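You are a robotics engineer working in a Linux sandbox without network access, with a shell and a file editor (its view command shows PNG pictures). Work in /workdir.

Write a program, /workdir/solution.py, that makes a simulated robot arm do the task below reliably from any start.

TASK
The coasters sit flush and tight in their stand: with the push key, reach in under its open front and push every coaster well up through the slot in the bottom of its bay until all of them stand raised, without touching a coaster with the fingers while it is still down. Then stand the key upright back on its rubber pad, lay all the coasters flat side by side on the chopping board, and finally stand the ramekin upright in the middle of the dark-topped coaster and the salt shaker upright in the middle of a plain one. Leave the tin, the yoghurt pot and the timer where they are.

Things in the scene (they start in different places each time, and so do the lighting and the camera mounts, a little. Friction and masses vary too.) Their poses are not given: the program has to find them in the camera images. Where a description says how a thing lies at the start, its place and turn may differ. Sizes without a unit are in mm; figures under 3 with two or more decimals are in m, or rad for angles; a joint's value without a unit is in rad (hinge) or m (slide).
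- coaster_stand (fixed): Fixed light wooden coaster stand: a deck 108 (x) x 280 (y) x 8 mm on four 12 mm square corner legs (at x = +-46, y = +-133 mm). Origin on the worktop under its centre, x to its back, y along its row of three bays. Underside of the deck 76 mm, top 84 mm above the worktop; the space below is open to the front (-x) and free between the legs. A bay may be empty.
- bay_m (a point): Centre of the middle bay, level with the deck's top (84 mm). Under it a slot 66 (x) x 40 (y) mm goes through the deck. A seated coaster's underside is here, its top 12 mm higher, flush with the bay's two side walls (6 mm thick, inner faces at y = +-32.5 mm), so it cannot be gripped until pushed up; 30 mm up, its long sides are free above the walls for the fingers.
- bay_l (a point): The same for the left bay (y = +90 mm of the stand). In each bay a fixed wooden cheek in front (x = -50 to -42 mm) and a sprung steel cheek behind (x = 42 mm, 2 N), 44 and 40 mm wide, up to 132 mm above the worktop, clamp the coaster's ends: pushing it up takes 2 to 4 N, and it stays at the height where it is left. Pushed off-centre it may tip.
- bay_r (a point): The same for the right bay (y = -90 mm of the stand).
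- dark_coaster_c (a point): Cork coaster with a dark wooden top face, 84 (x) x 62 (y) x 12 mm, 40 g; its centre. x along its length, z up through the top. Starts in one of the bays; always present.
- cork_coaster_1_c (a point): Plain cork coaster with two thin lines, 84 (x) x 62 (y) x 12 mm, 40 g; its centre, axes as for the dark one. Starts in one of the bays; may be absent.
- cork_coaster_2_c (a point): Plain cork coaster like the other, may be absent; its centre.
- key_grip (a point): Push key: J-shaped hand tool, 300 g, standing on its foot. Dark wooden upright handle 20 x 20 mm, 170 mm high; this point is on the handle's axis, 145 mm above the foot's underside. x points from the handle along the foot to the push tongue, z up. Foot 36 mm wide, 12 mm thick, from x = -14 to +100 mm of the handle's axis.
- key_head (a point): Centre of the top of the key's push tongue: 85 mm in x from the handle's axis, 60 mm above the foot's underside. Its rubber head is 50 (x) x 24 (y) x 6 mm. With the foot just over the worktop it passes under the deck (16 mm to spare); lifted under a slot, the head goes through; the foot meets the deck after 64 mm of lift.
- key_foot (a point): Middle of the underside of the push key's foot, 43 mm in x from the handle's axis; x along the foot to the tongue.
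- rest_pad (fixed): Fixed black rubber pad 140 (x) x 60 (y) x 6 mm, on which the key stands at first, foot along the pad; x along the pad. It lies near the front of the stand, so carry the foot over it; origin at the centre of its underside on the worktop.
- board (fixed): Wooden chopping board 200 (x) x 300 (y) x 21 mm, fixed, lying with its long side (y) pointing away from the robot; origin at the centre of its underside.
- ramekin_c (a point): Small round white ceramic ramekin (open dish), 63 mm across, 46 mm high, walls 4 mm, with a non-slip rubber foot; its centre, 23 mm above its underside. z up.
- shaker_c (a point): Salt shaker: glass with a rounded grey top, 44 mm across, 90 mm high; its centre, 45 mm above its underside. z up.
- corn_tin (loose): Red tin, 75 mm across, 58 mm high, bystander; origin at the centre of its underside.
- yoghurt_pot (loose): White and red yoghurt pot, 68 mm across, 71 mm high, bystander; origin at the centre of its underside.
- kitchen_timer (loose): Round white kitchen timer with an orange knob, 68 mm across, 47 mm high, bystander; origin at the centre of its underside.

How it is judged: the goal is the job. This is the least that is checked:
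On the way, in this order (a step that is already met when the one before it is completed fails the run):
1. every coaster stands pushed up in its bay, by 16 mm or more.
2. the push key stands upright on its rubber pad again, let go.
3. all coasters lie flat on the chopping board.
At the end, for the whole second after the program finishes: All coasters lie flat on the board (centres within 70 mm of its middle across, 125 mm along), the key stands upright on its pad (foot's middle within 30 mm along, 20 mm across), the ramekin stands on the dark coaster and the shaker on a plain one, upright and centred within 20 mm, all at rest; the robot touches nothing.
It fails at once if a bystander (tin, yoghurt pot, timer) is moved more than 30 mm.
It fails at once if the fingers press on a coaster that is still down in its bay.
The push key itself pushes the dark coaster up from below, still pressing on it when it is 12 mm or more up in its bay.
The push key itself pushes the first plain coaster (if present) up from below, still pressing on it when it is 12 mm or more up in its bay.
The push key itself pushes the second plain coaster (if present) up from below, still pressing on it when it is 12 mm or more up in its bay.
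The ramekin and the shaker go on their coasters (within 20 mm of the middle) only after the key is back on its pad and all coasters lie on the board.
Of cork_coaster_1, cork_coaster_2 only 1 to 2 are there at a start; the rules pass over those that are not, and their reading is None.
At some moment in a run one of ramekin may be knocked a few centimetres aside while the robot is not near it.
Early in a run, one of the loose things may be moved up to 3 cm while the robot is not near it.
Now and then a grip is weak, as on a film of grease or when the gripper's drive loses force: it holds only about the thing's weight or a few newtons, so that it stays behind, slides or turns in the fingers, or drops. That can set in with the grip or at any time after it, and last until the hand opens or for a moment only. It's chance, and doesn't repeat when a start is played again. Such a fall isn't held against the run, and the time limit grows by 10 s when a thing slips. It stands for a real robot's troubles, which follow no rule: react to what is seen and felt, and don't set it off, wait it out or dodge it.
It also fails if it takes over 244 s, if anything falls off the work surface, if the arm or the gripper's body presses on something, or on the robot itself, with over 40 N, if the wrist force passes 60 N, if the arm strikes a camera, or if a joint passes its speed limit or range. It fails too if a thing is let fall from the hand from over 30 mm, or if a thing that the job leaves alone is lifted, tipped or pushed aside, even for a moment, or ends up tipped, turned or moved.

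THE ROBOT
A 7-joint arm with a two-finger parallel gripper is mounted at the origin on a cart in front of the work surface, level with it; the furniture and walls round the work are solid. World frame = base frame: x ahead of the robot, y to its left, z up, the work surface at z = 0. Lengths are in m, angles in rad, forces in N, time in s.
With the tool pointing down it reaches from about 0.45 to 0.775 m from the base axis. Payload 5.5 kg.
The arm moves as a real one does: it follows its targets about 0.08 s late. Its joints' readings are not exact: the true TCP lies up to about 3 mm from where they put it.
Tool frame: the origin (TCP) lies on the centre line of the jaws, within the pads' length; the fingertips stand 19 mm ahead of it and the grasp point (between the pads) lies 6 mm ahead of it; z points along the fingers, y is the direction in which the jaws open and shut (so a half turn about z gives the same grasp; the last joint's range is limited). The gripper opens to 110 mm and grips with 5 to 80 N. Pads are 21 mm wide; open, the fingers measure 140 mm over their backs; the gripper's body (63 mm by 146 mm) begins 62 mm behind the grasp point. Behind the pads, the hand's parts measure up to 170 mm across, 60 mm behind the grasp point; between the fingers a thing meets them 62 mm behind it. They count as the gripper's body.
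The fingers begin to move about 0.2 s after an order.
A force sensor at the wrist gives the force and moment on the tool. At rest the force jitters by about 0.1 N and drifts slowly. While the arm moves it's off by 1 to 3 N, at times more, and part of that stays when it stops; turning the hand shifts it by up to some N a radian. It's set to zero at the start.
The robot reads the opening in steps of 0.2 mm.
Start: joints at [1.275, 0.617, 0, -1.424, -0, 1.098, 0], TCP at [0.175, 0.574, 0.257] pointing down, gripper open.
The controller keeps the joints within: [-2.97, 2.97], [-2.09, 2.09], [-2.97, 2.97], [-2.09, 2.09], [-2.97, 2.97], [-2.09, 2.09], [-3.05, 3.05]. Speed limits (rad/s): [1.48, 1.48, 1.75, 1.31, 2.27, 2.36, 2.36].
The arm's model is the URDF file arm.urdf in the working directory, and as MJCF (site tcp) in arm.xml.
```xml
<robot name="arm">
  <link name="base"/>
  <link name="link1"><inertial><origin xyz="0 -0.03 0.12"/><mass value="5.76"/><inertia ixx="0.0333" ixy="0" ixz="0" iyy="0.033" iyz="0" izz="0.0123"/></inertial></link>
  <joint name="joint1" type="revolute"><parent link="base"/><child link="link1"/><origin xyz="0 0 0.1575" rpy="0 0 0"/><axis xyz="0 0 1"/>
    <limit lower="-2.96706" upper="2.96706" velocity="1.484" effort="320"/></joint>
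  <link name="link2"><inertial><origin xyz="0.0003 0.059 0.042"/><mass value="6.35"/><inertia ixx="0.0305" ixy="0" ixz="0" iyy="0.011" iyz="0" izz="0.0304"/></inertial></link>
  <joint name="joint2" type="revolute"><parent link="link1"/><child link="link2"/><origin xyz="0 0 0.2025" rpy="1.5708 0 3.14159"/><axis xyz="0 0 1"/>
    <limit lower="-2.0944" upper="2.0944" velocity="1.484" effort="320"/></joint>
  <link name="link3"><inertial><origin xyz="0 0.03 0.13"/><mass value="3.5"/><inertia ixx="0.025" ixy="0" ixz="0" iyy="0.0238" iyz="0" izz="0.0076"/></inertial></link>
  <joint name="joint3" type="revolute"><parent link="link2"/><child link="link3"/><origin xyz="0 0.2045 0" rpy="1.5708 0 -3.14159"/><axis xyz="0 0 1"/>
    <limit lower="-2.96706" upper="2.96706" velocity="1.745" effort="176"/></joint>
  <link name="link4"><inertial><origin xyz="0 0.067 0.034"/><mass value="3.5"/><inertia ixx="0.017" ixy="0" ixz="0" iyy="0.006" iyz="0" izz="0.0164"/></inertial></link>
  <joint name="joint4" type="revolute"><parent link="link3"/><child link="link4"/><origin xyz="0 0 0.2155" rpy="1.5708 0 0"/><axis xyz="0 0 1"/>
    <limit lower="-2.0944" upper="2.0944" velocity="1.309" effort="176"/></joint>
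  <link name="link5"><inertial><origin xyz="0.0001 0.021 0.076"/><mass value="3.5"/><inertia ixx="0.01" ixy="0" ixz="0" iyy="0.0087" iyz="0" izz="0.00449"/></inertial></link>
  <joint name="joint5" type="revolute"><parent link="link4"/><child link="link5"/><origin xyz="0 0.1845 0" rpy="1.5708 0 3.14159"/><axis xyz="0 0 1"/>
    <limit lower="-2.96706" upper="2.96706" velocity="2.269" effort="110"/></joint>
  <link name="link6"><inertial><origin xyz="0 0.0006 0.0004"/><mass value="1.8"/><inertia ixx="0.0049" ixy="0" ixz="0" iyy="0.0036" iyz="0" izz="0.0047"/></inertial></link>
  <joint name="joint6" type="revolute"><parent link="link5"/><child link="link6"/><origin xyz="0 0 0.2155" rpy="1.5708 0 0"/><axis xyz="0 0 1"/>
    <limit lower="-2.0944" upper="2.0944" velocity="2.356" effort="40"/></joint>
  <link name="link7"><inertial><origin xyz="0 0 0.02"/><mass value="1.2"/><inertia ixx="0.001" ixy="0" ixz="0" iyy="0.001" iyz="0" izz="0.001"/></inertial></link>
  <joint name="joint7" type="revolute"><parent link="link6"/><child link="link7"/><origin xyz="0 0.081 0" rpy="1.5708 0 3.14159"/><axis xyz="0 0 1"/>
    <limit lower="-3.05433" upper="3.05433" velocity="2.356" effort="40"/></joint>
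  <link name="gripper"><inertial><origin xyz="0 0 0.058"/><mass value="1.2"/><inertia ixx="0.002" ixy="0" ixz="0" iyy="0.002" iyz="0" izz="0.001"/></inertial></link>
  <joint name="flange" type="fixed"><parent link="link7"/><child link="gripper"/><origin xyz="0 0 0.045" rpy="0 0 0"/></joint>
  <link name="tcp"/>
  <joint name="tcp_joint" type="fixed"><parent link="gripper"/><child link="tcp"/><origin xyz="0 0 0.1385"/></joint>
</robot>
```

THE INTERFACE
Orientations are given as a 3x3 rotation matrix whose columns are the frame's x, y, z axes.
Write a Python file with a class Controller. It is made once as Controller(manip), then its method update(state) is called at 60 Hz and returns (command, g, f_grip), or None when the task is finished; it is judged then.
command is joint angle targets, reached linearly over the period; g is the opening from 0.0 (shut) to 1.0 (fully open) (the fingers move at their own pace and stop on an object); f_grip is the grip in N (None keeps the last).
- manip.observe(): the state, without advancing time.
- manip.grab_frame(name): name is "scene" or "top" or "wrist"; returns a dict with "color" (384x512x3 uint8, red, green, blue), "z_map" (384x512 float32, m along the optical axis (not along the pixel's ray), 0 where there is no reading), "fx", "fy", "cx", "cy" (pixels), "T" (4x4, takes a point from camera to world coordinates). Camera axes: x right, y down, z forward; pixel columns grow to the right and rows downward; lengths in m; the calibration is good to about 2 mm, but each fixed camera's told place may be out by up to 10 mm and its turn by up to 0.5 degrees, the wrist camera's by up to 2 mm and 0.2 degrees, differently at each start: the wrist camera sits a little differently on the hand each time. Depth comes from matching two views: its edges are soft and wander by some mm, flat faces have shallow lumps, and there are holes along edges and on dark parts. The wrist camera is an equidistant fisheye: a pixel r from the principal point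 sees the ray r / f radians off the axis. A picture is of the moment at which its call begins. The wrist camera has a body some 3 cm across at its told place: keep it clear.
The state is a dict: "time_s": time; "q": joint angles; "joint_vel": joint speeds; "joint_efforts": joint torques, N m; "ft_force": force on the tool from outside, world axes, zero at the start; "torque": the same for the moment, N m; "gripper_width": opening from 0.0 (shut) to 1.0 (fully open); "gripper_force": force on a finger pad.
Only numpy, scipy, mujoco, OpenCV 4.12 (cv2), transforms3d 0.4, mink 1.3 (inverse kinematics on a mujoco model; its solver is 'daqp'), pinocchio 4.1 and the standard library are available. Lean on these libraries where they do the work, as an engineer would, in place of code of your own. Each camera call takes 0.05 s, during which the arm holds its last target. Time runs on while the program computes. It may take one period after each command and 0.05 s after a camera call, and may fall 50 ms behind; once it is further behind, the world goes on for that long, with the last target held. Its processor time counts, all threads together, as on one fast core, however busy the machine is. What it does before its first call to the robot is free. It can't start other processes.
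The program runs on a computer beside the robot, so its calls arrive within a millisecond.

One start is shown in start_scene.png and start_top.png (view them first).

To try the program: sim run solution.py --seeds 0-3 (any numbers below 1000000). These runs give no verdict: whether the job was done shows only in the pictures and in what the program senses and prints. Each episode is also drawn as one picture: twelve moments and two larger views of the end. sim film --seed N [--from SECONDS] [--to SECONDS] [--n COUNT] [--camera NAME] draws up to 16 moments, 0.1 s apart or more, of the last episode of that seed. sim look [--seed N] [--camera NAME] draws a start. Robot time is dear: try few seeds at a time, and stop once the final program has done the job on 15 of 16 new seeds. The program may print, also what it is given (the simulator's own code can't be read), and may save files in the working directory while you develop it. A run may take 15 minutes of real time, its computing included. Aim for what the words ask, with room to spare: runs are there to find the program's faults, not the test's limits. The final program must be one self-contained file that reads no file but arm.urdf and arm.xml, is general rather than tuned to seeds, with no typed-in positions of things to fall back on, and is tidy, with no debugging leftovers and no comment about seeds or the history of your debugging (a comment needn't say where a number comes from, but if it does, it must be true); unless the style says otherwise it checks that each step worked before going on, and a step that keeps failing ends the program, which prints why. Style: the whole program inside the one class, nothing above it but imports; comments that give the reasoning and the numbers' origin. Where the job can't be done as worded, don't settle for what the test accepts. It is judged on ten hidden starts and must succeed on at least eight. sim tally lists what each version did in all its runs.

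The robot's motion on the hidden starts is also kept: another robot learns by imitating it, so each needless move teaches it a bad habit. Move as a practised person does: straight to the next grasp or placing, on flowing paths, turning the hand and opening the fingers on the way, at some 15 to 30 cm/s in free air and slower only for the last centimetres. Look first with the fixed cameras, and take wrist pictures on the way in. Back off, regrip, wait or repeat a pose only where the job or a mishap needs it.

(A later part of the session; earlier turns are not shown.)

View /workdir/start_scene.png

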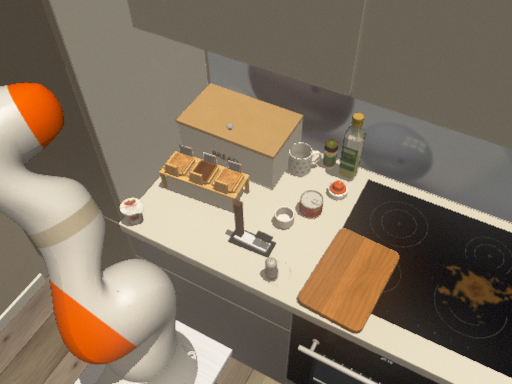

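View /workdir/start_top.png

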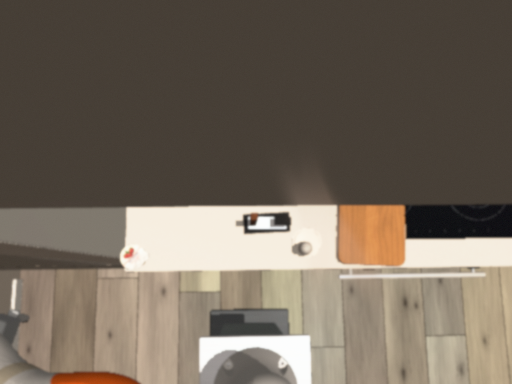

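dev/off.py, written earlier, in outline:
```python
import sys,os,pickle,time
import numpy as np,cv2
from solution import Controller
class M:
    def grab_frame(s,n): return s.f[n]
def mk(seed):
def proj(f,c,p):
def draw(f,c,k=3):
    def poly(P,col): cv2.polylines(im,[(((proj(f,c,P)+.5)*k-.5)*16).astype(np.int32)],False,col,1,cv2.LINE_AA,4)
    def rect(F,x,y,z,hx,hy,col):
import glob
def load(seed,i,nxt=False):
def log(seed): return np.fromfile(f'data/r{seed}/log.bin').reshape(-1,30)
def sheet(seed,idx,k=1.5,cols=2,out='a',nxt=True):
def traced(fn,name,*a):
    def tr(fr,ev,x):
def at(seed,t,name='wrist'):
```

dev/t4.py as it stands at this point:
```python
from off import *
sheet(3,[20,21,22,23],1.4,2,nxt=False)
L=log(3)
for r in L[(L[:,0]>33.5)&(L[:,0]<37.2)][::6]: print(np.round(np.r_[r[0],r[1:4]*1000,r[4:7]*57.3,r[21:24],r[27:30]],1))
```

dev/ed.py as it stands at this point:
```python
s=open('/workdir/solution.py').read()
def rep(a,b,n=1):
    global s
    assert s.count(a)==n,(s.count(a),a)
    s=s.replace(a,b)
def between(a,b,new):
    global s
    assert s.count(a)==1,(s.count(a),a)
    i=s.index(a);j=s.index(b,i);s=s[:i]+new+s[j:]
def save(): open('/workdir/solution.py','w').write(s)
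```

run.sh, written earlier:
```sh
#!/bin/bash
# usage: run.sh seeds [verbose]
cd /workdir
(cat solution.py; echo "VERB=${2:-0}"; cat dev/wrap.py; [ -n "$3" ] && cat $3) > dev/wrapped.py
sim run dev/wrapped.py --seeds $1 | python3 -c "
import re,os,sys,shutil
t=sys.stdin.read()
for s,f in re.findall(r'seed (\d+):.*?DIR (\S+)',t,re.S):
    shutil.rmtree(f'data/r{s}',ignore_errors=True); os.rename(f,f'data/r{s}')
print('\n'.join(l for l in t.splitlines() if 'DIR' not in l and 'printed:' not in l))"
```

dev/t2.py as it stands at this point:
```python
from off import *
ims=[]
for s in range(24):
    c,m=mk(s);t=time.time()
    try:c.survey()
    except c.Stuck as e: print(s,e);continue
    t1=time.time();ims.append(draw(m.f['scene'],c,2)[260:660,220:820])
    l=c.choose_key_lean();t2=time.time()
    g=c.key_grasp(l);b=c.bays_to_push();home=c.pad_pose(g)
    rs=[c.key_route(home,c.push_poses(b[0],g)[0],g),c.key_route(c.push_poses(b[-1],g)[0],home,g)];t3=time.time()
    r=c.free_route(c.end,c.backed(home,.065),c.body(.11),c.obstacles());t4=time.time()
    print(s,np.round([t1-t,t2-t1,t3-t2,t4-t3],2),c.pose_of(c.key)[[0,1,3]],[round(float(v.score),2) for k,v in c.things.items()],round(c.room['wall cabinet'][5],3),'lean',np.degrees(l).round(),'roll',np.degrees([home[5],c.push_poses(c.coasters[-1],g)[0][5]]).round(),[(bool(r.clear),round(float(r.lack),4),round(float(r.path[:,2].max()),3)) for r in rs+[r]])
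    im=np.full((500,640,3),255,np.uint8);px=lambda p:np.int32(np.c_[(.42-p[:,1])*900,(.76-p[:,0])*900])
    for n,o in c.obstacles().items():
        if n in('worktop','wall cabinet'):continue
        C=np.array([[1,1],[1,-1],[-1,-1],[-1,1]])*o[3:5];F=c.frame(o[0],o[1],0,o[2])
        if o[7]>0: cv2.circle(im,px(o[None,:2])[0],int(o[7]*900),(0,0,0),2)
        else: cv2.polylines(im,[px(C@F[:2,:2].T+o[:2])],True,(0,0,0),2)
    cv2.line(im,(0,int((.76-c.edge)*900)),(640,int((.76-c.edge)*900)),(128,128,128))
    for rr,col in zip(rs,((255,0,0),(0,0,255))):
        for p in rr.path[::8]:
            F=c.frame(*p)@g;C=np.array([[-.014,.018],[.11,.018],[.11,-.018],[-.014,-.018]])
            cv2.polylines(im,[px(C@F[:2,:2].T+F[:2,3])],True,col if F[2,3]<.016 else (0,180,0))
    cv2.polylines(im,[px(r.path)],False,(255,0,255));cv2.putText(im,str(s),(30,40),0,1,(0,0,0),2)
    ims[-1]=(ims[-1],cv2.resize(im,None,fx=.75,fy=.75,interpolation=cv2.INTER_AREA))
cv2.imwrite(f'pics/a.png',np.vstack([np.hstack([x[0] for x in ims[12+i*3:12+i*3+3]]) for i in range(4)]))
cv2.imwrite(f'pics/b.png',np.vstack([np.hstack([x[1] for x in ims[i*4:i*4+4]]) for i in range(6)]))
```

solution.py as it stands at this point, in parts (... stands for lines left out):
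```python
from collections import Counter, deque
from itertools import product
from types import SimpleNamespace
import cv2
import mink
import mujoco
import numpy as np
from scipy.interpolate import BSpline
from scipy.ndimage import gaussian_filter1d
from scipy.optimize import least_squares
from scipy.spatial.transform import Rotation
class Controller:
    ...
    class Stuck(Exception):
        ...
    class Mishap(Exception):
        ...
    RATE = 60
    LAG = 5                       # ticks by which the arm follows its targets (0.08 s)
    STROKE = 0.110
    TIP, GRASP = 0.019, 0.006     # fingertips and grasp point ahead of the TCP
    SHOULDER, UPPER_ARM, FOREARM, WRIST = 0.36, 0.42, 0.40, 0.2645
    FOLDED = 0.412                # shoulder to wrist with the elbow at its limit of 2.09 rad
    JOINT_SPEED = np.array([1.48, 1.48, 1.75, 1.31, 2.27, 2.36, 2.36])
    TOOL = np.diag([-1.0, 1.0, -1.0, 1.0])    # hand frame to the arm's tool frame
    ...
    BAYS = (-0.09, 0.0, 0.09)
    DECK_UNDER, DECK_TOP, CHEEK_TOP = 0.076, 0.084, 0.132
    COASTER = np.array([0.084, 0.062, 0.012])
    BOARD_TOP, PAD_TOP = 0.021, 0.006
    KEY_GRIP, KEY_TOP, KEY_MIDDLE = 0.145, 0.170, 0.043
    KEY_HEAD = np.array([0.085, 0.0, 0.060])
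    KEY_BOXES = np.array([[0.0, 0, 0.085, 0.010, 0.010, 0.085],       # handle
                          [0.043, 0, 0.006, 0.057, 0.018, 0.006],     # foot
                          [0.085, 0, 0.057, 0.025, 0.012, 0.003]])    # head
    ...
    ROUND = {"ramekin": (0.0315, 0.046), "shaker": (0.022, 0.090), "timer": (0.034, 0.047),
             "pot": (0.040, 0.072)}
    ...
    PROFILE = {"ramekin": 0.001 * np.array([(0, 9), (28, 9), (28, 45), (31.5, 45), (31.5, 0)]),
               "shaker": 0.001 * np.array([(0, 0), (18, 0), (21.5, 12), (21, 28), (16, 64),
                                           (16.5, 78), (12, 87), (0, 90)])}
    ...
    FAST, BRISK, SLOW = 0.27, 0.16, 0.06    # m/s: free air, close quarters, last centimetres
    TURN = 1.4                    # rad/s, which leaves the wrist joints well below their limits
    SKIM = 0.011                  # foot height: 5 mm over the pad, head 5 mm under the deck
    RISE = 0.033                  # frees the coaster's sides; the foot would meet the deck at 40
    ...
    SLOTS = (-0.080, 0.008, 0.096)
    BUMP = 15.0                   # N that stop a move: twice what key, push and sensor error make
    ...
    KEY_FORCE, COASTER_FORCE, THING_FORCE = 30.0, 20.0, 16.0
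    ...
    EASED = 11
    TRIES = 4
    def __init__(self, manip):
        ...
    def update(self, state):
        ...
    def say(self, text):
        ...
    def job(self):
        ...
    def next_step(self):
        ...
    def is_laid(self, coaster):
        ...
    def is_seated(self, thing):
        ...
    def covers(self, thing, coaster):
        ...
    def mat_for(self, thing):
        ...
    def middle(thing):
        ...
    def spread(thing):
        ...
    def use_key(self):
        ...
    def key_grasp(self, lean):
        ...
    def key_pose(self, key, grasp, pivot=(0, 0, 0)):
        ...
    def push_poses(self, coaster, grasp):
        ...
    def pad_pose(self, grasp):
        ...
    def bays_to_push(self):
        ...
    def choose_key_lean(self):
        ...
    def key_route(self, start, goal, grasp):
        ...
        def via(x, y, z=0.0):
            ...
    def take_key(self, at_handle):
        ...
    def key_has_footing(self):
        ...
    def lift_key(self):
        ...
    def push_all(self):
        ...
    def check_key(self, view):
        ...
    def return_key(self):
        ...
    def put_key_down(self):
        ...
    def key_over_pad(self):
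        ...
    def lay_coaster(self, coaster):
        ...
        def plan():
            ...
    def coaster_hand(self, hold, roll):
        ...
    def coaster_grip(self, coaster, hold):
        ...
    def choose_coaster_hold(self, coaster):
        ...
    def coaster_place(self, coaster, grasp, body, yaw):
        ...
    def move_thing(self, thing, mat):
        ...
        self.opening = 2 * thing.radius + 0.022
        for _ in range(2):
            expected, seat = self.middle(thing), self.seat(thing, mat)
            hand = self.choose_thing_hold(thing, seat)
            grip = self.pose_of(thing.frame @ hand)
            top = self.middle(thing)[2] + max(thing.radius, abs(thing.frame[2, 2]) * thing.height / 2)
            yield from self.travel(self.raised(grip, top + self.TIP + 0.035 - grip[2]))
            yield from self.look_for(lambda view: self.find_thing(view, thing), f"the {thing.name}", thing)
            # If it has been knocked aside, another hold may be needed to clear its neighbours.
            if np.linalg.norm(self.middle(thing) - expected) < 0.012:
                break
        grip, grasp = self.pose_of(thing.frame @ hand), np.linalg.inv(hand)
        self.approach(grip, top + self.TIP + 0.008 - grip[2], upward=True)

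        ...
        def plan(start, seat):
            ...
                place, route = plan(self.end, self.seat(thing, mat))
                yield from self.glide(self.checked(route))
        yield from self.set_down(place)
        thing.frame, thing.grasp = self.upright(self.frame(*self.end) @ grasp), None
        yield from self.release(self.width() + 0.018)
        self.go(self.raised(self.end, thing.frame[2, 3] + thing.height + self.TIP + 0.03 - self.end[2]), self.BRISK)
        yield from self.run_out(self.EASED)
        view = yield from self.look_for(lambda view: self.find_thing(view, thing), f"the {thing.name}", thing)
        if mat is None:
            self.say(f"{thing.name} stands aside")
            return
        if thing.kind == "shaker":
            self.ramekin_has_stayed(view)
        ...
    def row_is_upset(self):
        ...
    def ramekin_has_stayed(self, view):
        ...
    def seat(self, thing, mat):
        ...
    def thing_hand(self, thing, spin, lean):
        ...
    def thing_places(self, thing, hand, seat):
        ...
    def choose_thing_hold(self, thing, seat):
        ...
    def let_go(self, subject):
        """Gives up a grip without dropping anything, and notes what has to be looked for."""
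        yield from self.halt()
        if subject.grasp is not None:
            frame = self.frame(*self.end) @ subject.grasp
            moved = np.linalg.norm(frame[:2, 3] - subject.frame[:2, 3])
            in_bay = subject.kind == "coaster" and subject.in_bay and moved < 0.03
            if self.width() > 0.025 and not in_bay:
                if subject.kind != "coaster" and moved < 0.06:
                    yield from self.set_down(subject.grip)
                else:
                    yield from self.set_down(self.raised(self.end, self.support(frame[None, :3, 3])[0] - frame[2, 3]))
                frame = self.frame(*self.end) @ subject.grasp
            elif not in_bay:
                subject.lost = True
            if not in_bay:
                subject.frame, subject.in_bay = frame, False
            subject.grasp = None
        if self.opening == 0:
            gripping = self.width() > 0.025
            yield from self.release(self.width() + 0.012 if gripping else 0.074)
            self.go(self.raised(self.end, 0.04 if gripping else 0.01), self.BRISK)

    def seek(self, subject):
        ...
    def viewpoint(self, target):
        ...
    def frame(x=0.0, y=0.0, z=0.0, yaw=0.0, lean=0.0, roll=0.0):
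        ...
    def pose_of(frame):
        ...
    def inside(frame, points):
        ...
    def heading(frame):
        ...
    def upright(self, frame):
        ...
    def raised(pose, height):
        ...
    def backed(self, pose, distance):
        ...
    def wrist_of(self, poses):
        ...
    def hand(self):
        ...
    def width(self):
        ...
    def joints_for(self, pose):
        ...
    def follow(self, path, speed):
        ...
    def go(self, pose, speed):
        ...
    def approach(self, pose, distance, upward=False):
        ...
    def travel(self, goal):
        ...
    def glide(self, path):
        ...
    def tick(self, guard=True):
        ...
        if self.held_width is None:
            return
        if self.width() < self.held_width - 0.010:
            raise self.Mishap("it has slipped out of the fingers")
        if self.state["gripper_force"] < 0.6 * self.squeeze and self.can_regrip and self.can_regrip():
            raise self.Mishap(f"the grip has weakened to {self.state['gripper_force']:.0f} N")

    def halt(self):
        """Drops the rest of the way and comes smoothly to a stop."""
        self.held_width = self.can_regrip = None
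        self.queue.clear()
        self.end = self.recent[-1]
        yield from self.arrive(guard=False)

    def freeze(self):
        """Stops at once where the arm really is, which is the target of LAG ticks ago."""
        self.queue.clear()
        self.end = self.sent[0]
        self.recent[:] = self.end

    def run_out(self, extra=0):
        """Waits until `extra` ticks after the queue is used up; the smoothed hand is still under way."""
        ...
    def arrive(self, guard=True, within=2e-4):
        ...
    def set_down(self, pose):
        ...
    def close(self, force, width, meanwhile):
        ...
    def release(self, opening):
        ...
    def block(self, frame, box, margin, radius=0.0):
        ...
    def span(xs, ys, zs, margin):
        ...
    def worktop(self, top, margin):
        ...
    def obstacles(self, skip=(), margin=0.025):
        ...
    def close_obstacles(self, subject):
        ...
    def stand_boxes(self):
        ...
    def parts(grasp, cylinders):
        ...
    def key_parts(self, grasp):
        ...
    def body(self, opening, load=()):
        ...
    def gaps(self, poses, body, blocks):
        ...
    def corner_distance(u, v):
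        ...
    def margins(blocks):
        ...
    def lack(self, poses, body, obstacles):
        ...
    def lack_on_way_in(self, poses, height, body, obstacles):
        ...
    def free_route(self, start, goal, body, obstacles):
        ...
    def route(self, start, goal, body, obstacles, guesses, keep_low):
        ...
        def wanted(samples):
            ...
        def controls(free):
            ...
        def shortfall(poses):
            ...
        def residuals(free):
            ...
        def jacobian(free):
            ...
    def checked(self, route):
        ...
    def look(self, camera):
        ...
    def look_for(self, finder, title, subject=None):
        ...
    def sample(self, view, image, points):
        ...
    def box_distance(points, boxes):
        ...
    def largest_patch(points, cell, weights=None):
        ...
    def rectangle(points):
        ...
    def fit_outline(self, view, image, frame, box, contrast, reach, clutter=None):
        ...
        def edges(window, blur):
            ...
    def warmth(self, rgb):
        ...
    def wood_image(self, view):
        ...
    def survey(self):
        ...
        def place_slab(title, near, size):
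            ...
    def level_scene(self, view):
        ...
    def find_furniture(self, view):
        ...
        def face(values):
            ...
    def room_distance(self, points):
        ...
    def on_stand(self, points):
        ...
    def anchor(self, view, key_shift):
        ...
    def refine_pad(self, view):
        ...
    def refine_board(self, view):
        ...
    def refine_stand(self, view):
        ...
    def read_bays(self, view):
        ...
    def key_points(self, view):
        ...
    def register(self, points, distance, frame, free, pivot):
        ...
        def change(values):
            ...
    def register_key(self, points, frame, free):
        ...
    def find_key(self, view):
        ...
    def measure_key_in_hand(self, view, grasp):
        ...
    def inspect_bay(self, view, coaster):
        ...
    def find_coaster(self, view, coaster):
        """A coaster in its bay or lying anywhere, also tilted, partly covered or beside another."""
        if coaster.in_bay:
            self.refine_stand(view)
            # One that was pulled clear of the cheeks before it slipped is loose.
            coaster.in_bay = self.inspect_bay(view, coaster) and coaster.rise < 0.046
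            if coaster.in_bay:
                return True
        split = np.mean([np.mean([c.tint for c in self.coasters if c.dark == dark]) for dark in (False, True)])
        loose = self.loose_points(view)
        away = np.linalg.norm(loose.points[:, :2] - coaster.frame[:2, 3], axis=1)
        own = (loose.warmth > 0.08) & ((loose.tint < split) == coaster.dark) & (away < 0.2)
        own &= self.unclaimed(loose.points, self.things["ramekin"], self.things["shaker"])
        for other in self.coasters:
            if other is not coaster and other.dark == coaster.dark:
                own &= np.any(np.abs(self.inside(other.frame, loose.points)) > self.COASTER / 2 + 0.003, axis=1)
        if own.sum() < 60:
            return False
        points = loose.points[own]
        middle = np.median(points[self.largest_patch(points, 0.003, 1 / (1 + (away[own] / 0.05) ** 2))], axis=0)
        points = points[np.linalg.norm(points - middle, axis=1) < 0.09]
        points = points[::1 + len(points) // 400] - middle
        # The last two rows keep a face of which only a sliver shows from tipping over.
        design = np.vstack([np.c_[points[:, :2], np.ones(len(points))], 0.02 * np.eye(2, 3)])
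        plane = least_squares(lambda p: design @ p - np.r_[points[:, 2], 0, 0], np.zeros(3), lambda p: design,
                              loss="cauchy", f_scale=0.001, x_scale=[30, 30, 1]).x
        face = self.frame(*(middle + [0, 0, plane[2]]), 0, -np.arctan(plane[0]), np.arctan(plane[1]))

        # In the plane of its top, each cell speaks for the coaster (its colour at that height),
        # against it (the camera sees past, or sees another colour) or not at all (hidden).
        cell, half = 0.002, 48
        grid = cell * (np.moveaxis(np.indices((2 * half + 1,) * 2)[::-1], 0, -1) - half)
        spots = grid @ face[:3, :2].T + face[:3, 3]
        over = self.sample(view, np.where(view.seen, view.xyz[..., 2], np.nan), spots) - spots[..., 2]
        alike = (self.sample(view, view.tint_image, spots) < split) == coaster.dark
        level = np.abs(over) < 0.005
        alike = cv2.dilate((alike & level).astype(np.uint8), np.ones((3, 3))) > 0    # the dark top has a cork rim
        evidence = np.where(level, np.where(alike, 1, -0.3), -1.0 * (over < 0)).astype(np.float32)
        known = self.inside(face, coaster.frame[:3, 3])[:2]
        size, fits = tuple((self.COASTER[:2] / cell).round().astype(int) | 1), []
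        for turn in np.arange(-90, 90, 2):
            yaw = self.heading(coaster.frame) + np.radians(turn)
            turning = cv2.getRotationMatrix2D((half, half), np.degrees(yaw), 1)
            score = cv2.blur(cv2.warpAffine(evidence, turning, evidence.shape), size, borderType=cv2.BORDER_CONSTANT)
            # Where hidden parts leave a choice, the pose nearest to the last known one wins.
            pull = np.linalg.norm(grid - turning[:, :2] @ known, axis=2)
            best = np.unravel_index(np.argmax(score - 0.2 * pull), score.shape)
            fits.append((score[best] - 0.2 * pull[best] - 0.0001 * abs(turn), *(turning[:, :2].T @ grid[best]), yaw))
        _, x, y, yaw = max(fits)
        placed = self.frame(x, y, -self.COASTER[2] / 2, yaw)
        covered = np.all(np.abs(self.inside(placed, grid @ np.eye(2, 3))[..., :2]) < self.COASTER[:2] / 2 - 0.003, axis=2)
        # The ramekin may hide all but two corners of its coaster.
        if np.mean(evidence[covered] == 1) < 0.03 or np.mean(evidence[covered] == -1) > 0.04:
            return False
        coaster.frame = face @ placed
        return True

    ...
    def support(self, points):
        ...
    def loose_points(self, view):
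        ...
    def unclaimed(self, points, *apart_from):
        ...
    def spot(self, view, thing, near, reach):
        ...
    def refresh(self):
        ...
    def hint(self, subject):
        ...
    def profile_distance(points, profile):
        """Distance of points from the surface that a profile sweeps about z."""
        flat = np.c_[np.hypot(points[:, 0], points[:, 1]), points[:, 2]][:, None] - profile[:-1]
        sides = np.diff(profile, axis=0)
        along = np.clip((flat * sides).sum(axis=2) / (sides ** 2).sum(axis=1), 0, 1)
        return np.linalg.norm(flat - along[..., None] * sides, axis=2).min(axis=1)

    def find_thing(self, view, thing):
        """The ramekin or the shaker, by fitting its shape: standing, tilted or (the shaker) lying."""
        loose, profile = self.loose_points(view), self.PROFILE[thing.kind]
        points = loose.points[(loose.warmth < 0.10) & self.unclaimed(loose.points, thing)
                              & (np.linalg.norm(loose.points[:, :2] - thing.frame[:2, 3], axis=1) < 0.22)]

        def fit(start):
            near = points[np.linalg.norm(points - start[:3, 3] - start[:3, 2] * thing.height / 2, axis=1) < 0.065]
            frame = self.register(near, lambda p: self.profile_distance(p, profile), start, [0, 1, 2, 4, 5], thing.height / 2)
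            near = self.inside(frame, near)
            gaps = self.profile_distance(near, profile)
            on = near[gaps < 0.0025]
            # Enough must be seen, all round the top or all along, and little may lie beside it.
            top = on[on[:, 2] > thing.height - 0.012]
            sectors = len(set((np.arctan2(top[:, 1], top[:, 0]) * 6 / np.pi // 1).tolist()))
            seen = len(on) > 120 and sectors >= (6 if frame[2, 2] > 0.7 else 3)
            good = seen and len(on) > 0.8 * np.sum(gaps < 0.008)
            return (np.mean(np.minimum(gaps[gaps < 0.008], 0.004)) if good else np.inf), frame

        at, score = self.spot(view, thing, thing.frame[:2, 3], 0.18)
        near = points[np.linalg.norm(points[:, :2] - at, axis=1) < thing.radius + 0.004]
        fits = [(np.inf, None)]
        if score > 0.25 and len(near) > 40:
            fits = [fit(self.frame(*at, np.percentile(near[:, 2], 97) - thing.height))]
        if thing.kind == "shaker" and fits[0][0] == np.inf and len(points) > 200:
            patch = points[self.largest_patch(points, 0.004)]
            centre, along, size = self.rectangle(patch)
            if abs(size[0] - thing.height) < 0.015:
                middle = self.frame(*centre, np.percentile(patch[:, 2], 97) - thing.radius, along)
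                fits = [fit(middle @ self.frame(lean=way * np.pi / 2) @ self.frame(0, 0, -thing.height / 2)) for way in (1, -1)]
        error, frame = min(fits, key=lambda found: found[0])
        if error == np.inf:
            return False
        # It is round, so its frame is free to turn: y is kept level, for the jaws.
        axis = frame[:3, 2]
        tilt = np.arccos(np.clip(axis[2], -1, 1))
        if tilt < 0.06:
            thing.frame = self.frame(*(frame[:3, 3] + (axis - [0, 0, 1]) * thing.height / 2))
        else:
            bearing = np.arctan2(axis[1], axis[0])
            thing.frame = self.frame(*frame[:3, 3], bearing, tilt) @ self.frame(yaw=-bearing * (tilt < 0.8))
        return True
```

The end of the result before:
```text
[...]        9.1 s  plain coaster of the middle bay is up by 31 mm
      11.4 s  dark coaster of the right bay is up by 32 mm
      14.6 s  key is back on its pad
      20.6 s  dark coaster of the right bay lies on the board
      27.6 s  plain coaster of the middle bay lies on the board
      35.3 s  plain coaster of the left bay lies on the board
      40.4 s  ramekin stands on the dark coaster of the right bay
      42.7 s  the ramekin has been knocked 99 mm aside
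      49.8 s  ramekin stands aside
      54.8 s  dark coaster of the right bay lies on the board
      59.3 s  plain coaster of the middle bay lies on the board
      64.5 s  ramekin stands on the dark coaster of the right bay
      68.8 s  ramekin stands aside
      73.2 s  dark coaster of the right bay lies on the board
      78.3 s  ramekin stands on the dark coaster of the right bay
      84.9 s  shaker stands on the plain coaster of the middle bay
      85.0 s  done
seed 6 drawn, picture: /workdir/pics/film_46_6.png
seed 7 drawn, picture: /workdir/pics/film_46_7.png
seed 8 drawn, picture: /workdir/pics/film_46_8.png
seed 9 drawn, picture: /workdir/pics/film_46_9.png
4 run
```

```bash
cd /workdir && cat > dev/t4.py <<'E'
from off import *
L=log(7);F=np.linalg.norm(L[:,21:24],axis=1);i=F.argmax()
for r in L[i-12:i+20:2]: print(np.round(np.r_[r[0],r[1:4]*1000,r[4:7]*57.3,r[21:24],r[27:30]],1))
P=lambda c,F: np.round(c.pose_of(F)*[1000,1000,1000,57.3,57.3,57.3],1)
i=at(9,64.5)
for j in (i-1,i,i+1):
    c,f=load(9,j);print(j,f['name'],f['st']['time_s'])
    for co in c.coasters: print('  ',co.name,P(c,np.linalg.inv(c.board)@co.frame),co.handled,co.lost,c.is_laid(co))
    print('   ram',P(c,np.linalg.inv(c.board)@c.things['ramekin'].frame))
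sheet(9,[at(9,46),at(9,59.3),i,at(9,78.3)],1.4,2)
E
cd dev && python3 t4.py
```

View /workdir/pics/a.png

```text
[  27.9  605.7 -357.6   45.6  -89.4    0.     0.    -0.4   -0.6   -0.5   61.2   20.     0. ]
[  27.9  605.7 -357.6   45.3  -89.4    0.     0.    -0.1   -0.4    0.5   61.2   20.     0. ]
[  28.   605.7 -357.6   45.1  -89.4    0.     0.    -0.2    0.3    2.7   61.2   20.    74. ]
[  28.   605.7 -357.6   45.   -89.4    0.     0.    -2.8    1.8   16.1   61.2   20.    74. ]
[  28.   605.7 -357.6   45.   -89.4    0.     0.    -3.7    2.2   18.5   61.2   20.    74. ]
[  28.1  605.7 -357.6   45.   -89.4    0.     0.    -3.9    2.6   19.2   61.2   20.    74. ]
[  28.1  605.7 -357.6   45.   -89.4    0.     0.    -4.     2.4   19.3   61.2   20.    74. ]
[  28.1  605.7 -357.6   45.   -89.4    0.     0.    -3.9    2.3   18.8   61.2   20.    74. ]
[  28.2  605.7 -357.6   45.   -89.4    0.     0.    -3.9    2.1   18.7   61.2   20.    74. ]
[  28.2  605.7 -357.6   45.   -89.4    0.     0.    -0.1   -0.8   -0.7   65.7    0.    74. ]
[  28.2  605.7 -357.6   45.1  -89.4    0.     0.    -0.7   -0.1   -0.1   69.8    0.    74. ]
[  28.3  605.7 -357.6   45.4  -89.4    0.     0.    -0.3   -0.2    0.2   72.     0.    74. ]
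[  28.3  605.7 -357.6   46.1  -89.4    0.     0.    -0.1    0.1   -0.    73.     0.    74. ]
[  28.3  605.7 -357.6   47.3  -89.4    0.     0.    -0.2   -0.4   -0.3   73.5    0.    74. ]
[  28.4  605.7 -357.6   49.3  -89.4    0.     0.    -0.3   -0.6   -0.7   73.7    0.    74. ]
[  28.4  605.7 -357.6   51.9  -89.4    0.     0.    -0.8   -0.2   -1.1   73.9    0.    74. ]
37 wrist 60.4333
   dark coaster of the right bay [  0.3   8.6  28.2 180.    0.    0.1] True False True
   plain coaster of the middle bay [ -1.3 -80.3  27.5  -0.   -0.1  -0.1] True False True
   plain coaster of the left bay [-1.9 92.4 28.3  0.   1.7 -1.4] True False True
   ram [-183.7   17.9    0.8   90.2    0.     0. ]
38 wrist 64.45
   dark coaster of the right bay [  0.3   8.6  28.2 180.    0.    0.1] True False True
   plain coaster of the middle bay [ -1.3 -80.3  27.5  -0.   -0.1  -0.1] True False True
   plain coaster of the left bay [-1.9 92.4 28.3  0.   1.7 -1.4] True False True
   ram [ 0.3  8.6 35.2 90.2  0.   0. ]
39 wrist 64.8167
   dark coaster of the right bay [ -1.6   7.6  30.5 180.   -3.5  -0.2] True False False
   plain coaster of the middle bay [ -1.3 -80.3  27.5  -0.   -0.1  -0.1] True False True
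   plain coaster of the left bay [-1.9 92.4 28.3  0.   1.7 -1.4] True False True
   ram [-0.2  7.7 33.8 90.2  0.   0. ]
```

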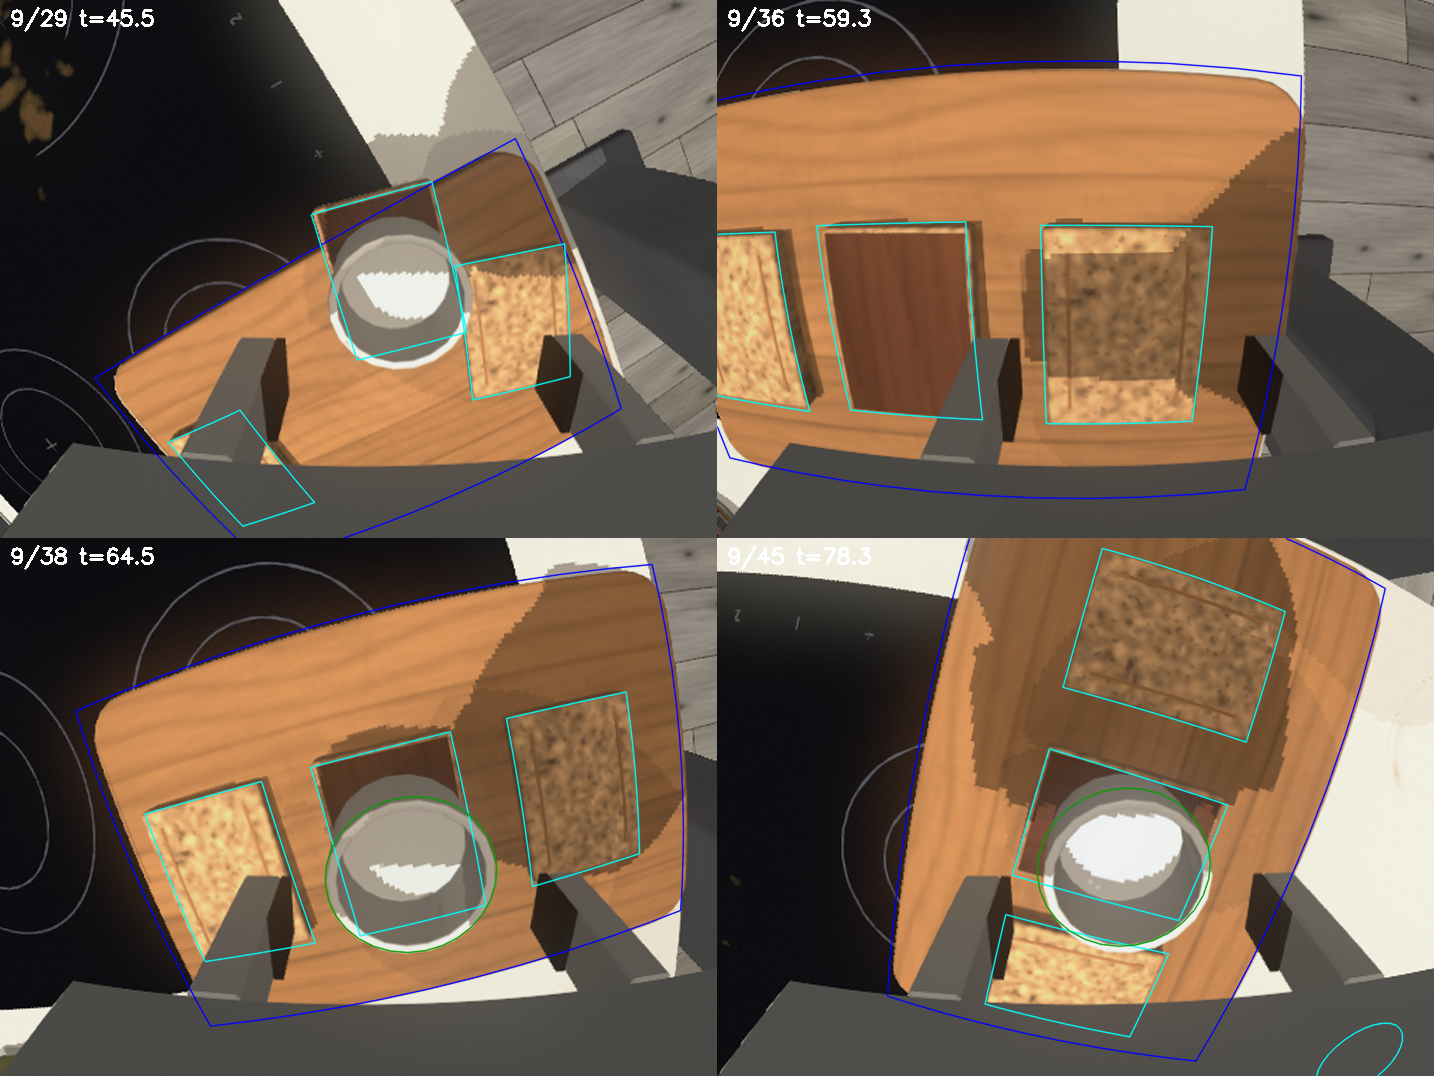

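```bash
cd /workdir && cat > dev/e1.py <<'E'
from ed import *
rep("""        face = self.frame(*(middle + [0, 0, plane[2]]), 0, -np.arctan(plane[0]), np.arctan(plane[1]))
""","""        # Propped on another one, a coaster slopes by 12 in 84 at least; much less is the depth's lumps.
        if np.hypot(*plane[:2]) < 0.1:
            plane = 0.0, 0.0, np.median(points[:, 2])
        face = self.frame(*(middle + [0, 0, plane[2]]), 0, -np.arctan(plane[0]), np.arctan(plane[1]))
""")
save()
E
cd dev && python3 e1.py && cat > inj_base.py <<'E'
Wrapped = Controller
class Controller(Wrapped):
    t0=None; drop_until=-1; w0=0
    def update(s,st):
        t=st['time_s']
        held=[x for x in [*s.things.values(),*s.coasters] if x.grasp is not None]
        kind='key' if s.key_in_hand is not None else held[0].kind if held else None
        if kind is None or s.held_width is None: s.t0=None
        elif s.t0 is None: s.t0=t
        if s.t0 is not None and PLAN.get(kind) and t-s.t0>PLAN[kind][0]:
            PLAN[kind].pop(0); s.drop_until=t+DUR.get(kind,0.3); s.w0=st['gripper_width']; s.t0=t+99; print(f'{t:6.1f} INJECT drop {kind} at',np.round(s.sent[-1][:3]*1000))
        if t<s.drop_until+0.3: st=dict(st,gripper_width=min(st['gripper_width'],s.w0),gripper_force=s.squeeze)
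        r=super().update(st)
        if r is not None and t<s.drop_until: r=(r[0],s.w0+0.03,r[2])
        return r
E
(echo "PLAN={'coaster':[1.6],'ramekin':[0.9],'shaker':[0.8]};DUR={}"; cat inj_base.py) > inj1.py; cd ..; dev/run.sh 10-11 0 dev/inj1.py
```

```text
seed 10: stopped at 35.98 s: the force at the wrist passed 60 N (35.98 s, 0.31 s of it while the program computed)
  peaks (forces smoothed over 0.04 s; joint_speed as a share of its limit): {'wrist_N': 64.6, 'joint_speed': 0.81}
       7.3 s  plain coaster of the right bay is up by 31 mm
       9.6 s  dark coaster of the middle bay is up by 32 mm
      13.0 s  key is back on its pad
      17.1 INJECT drop coaster at [ 465. -205.  146.]
      17.6 s  lay the plain coaster of the right bay: it has slipped out of the fingers
      24.3 s  plain coaster of the right bay lies on the board
      32.0 s  dark coaster of the middle bay lies on the board
      35.3 INJECT drop ramekin at [ 525. -294.  111.]
      35.9 s  set the ramekin: it has slipped out of the fingers
seed 11: ran (73.55 s, 0.35 s of it while the program computed)
  peaks (forces smoothed over 0.04 s; joint_speed as a share of its limit): {'wrist_N': 7.52, 'joint_speed': 0.71}
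       6.9 s  dark coaster of the right bay is up by 32 mm
       9.2 s  plain coaster of the middle bay is up by 31 mm
      11.5 s  plain coaster of the left bay is up by 31 mm
      14.6 s  key is back on its pad
      18.8 INJECT drop coaster at [ 521. -300.  126.]
      19.4 s  lay the dark coaster of the right bay: it has slipped out of the fingers
      24.1 s  dark coaster of the right bay lies on the board
      27.1 s  the ramekin has moved by 41 mm
      31.4 s  plain coaster of the middle bay lies on the board
      39.2 s  plain coaster of the left bay lies on the board
      43.3 INJECT drop ramekin at [ 550. -259.  112.]
      43.9 s  set the ramekin: it has slipped out of the fingers
      49.1 s  set the ramekin: it does not stand in the middle of its coaster
      51.8 s  set the ramekin: the grip has weakened to 7 N
      57.8 s  ramekin stands on the dark coaster of the right bay
      61.6 INJECT drop shaker at [ 548. -204.  136.]
      62.2 s  set the shaker: it has slipped out of the fingers
      72.2 s  giving up: cannot find the shaker
seed 10 drawn, picture: /workdir/pics/film_48_10.png
seed 11 drawn, picture: /workdir/pics/film_48_11.png
2 run
```

```bash
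cd /workdir && cat > dev/t4.py <<'E'
from off import *
L=log(10)
for r in L[L[:,0]>35.1][::3]: print(np.round(np.r_[r[0],r[1:4]*1000,r[4:7]*57.3,r[21:24],r[27:30]],2))
n=len(glob.glob('data/r11/f*'));i=at(11,62.5)
sheet(11,[at(11,44.2),at(11,49.1)]+list(range(i,n))[:6],1.2,2)
E
cd dev && python3 t4.py; cd ..; sim film --seed 11 --from 61.4 --to 64.5 --n 16
```

View /workdir/pics/a.png

```text
[  35.11  534.1  -251.35  100.5    90.01    0.      0.     -0.5    -1.34   -2.56   62.17   16.      0.  ]
[  35.16  531.36 -263.9   104.19   90.01    0.      0.     -0.89   -0.79   -1.97   62.17   16.      0.  ]
[  35.21  528.58 -276.61  107.28   90.01    0.      0.     -0.97   -1.06   -0.36   62.17   16.      0.  ]
[  35.26  525.79 -289.42  109.8    90.01    0.      0.     -0.02    0.42   -1.6    62.17   16.      0.  ]
[  35.31  523.   -302.2   111.71   90.01    0.      0.     -0.61   -0.13   -1.74   62.17   16.      0.  ]
[  35.36  520.26 -314.74  112.93   90.01    0.      0.      0.14    1.2    -1.44   62.17   16.      0.  ]
[  35.41  517.63 -326.79  113.41   90.01    0.      0.     -0.18    0.44   -1.72   62.17   16.      0.  ]
[  35.46  515.17 -338.06  113.15   90.01    0.      0.      0.57   -1.49   -1.77   62.17   16.      0.  ]
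[  35.51  512.98 -348.08  112.21   90.01    0.      0.      0.24    0.18    0.13   62.17   16.      0.  ]
[  35.56  511.18 -356.33  110.69   90.01    0.      0.      0.     -1.1     1.23   62.17   16.      0.  ]
[  35.61  509.85 -362.44  108.73   90.01    0.      0.     -0.31   -2.22    0.7    62.17   16.      0.  ]
[  35.66  508.96 -366.49  106.53   90.01    0.      0.     -1.16   -1.22   -0.38   62.17   16.      0.  ]
[  35.71  508.48 -368.71  104.3    90.01    0.      0.     -0.79   -1.96    0.73   62.17   16.      0.  ]
[  35.76  508.28 -369.61  102.02   90.01    0.      0.     -0.39   -1.8    -0.58   62.17   16.      0.  ]
[  35.81  508.24 -369.8    99.49   90.01    0.      0.      0.45   -1.22   -0.13   62.17   16.      0.  ]
[  35.86  508.24 -369.8    96.57   90.01    0.      0.     -0.     -1.28    0.19   51.38   16.      0.  ]
[  35.91  508.24 -369.8    93.45   90.01    0.      0.      8.58   -3.84   10.11   33.34    7.65    0.  ]
[  35.96  508.24 -369.8    90.34   90.01    0.      0.      9.84   -7.43   69.89   21.18   34.77    0.  ]
picture: /workdir/pics/part_4_11.png
```

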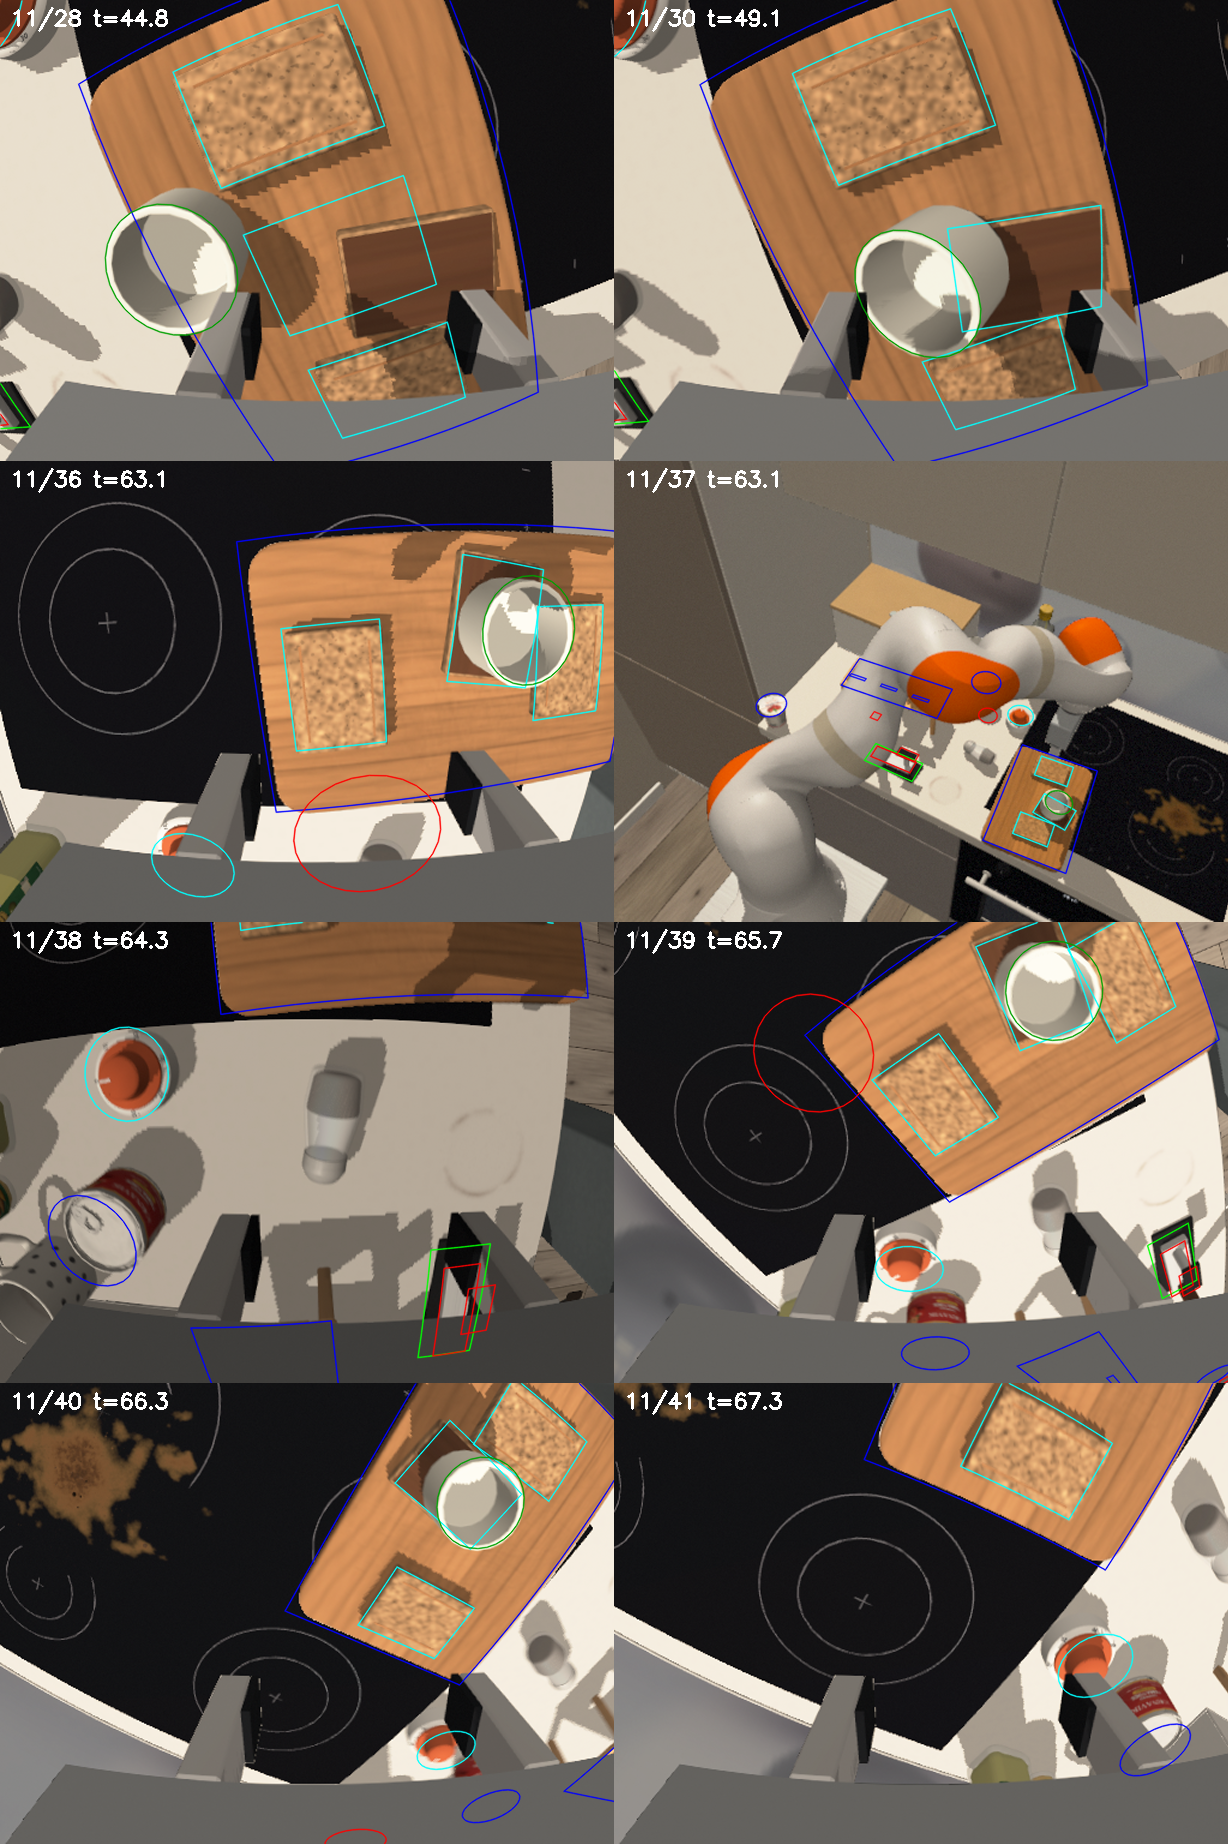

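```bash
cd /workdir && cat > dev/t4.py <<'E'
from off import *
c,f=load(11,38);v=c.look('wrist');t=c.things['shaker']
P=lambda F: np.round(c.pose_of(F)*[1000,1000,1000,57.3,57.3,57.3],1)
print(P(t.frame))
def tr(fr,ev,x):
    if fr.f_code.co_name=='fit':
        if ev=='return':
            l=fr.f_locals;print('fit',P(l['start']),P(l['frame']),len(l['on']),l['sectors'],np.sum(l['gaps']<.008),x[0]); keep.append(l['near'])
        return tr
    if fr.f_code.co_name=='find_thing':
        if ev=='return': loc.update(fr.f_locals)
        return tr
loc={};keep=[]
sys.settrace(tr);r=c.find_thing(v,t);sys.settrace(None)
print(r,loc['score'],len(loc['points']),loc.get('size'),loc.get('centre'),loc.get('along'))
p=loc['patch'] if 'patch' in loc else loc['points']
im=np.full((600,1200,3),255,np.uint8);m=p.mean(0)
for q in p:
    cv2.circle(im,(int(300+(q[1]-m[1])*4000),int(300+(q[0]-m[0])*4000)),1,(0,0,0),-1)
    cv2.circle(im,(int(900+(q[1]-m[1])*4000),int(500-q[2]*4000)),1,(0,0,0),-1)
cv2.imwrite('pics/b.png',im)
E
cd dev && python3 t4.py
```

View /workdir/pics/b.png

```text
[ 549.5 -193.5  100.7    0.     0.     0. ]
False 0.0 2535 [0.1163 0.0871] [ 0.6933 -0.3081] 0.01582810990799266
```

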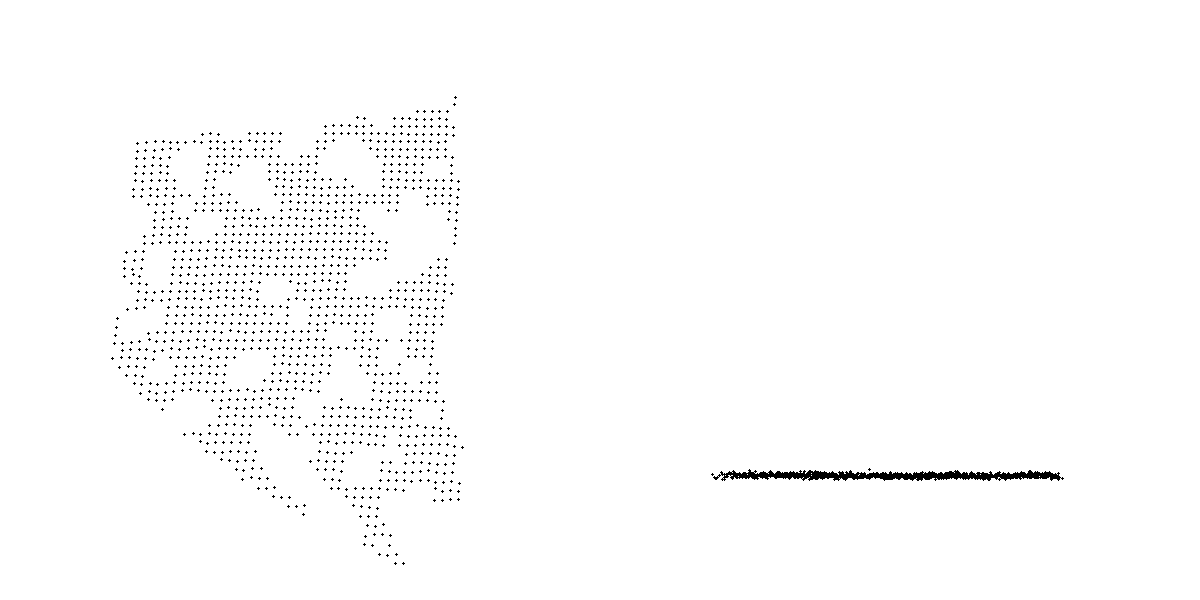

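```bash
cd /workdir && cat > dev/e1.py <<'E'
from ed import *
between('''    def find_thing(self, view, thing):''','''        error, frame = min(fits''','''    def find_thing(self, view, thing):
        """The ramekin or the shaker, by fitting its shape: standing, tilted or on its side."""
        loose, profile = self.loose_points(view), self.PROFILE[thing.kind]
        own = ((loose.warmth < 0.10) & self.unclaimed(loose.points, thing)
               & (np.linalg.norm(loose.points[:, :2] - thing.frame[:2, 3], axis=1) < 0.22))
        points = loose.points[own & (loose.height > 0.009)]    # the hob stands 6 mm proud
        to_foot = self.frame(0, 0, -thing.height / 2)

        def fit(middle):
            near = points[np.linalg.norm(points - middle[:3, 3], axis=1) < 0.065]
            frame = self.register(near, lambda p: self.profile_distance(p, profile), middle @ to_foot,
                                  [0, 1, 2, 4, 5], thing.height / 2)
            near = self.inside(frame, near)
            gaps = self.profile_distance(near, profile)
            on = near[gaps < 0.0025]
            # Enough must be seen, all round the top or all along, and little may lie beside it.
            top = on[on[:, 2] > thing.height - 0.012]
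            sectors = len(set((np.arctan2(top[:, 1], top[:, 0]) * 6 / np.pi // 1).tolist()))
            seen = len(on) > 120 and sectors >= (6 if frame[2, 2] > 0.7 else 3)
            good = seen and len(on) > 0.8 * np.sum(gaps < 0.008)
            return (np.mean(np.minimum(gaps[gaps < 0.008], 0.004)) if good else np.inf), frame

        at, score = self.spot(view, thing, thing.frame[:2, 3], 0.18)
        near = points[np.linalg.norm(points[:, :2] - at, axis=1) < thing.radius + 0.004]
        fits = [(np.inf, None)]
        if score > 0.25 and len(near) > 40:
            fits = [fit(self.frame(*at, np.percentile(near[:, 2], 97) - thing.height / 2))]
        patch = loose.points[own & (loose.height > 0.018)]
        if fits[0][0] == np.inf and len(patch) > 150:
            patch = patch[self.largest_patch(patch, 0.004)]
            centre, along, size = self.rectangle(patch)
            top = np.percentile(patch[:, 2], 97)
            fits += [fit(self.frame(*centre, top - thing.radius, along + quarter * np.pi / 2, np.pi / 2))
                     for quarter in range(4) if abs(size[quarter % 2] - thing.height) < 0.018]
''')
between('''    def halt(self):''','''    def freeze(self):''','''    def halt(self):
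        """Drops the rest of the way and comes smoothly to a stop. It sinks no further
        than it really has, since whatever has slipped is now underneath."""
        self.held_width = self.can_regrip = None
        self.queue.clear()
        self.recent[:, 2] = np.maximum(self.recent[:, 2], min(self.sent[0][2], self.recent[0, 2]))
        self.end = self.recent[-1]
        yield from self.arrive(guard=False)

''')
rep('''            elif not in_bay:
                subject.lost = True
''','''            elif not in_bay:
                # It has fallen, and may have shoved whatever lies about there.
                frame[2, 3] = self.support(frame[None, :3, 3])[0]
                for other in (self.things["ramekin"], self.things["shaker"], *self.coasters):
                    reachable = other.kind != "coaster" or not other.in_bay
                    other.lost |= reachable and np.linalg.norm((other.frame - frame)[:2, 3]) < 0.12
                subject.lost = True
''')
save()
E
cd dev && python3 e1.py && python3 t4.py
```

```text
[ 549.5 -193.5  100.7    0.     0.     0. ]
Traceback (most recent call last):
  File "/workdir/dev/t4.py", line 14, in <module>
    sys.settrace(tr);r=c.find_thing(v,t);sys.settrace(None)
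                       ~~~~~~~~~~~~^^^^^
  File "/workdir/solution.py", line 1729, in find_thing
    fits += [fit(self.frame(*centre, top - thing.radius, along + quarter * np.pi / 2, np.pi / 2))
             ~~~^^^^^^^^^^^^^^^^^^^^^^^^^^^^^^^^^^^^^^^^^^^^^^^^^^^^^^^^^^^^^^^^^^^^^^^^^^^^^^^^^
  File "/workdir/solution.py", line 1717, in fit
    return (np.mean(np.minimum(gaps[gaps < 0.008], 0.004)) if good else np.inf), frame
  File "/workdir/dev/t4.py", line 8, in tr
    l=fr.f_locals;print('fit',P(l['start']),P(l['frame']),len(l['on']),l['sectors'],np.sum(l['gaps']<.008),x[0]); keep.append(l['near'])
                                ~^^^^^^^^^
KeyError: "local variable ''start'' is not defined"
```

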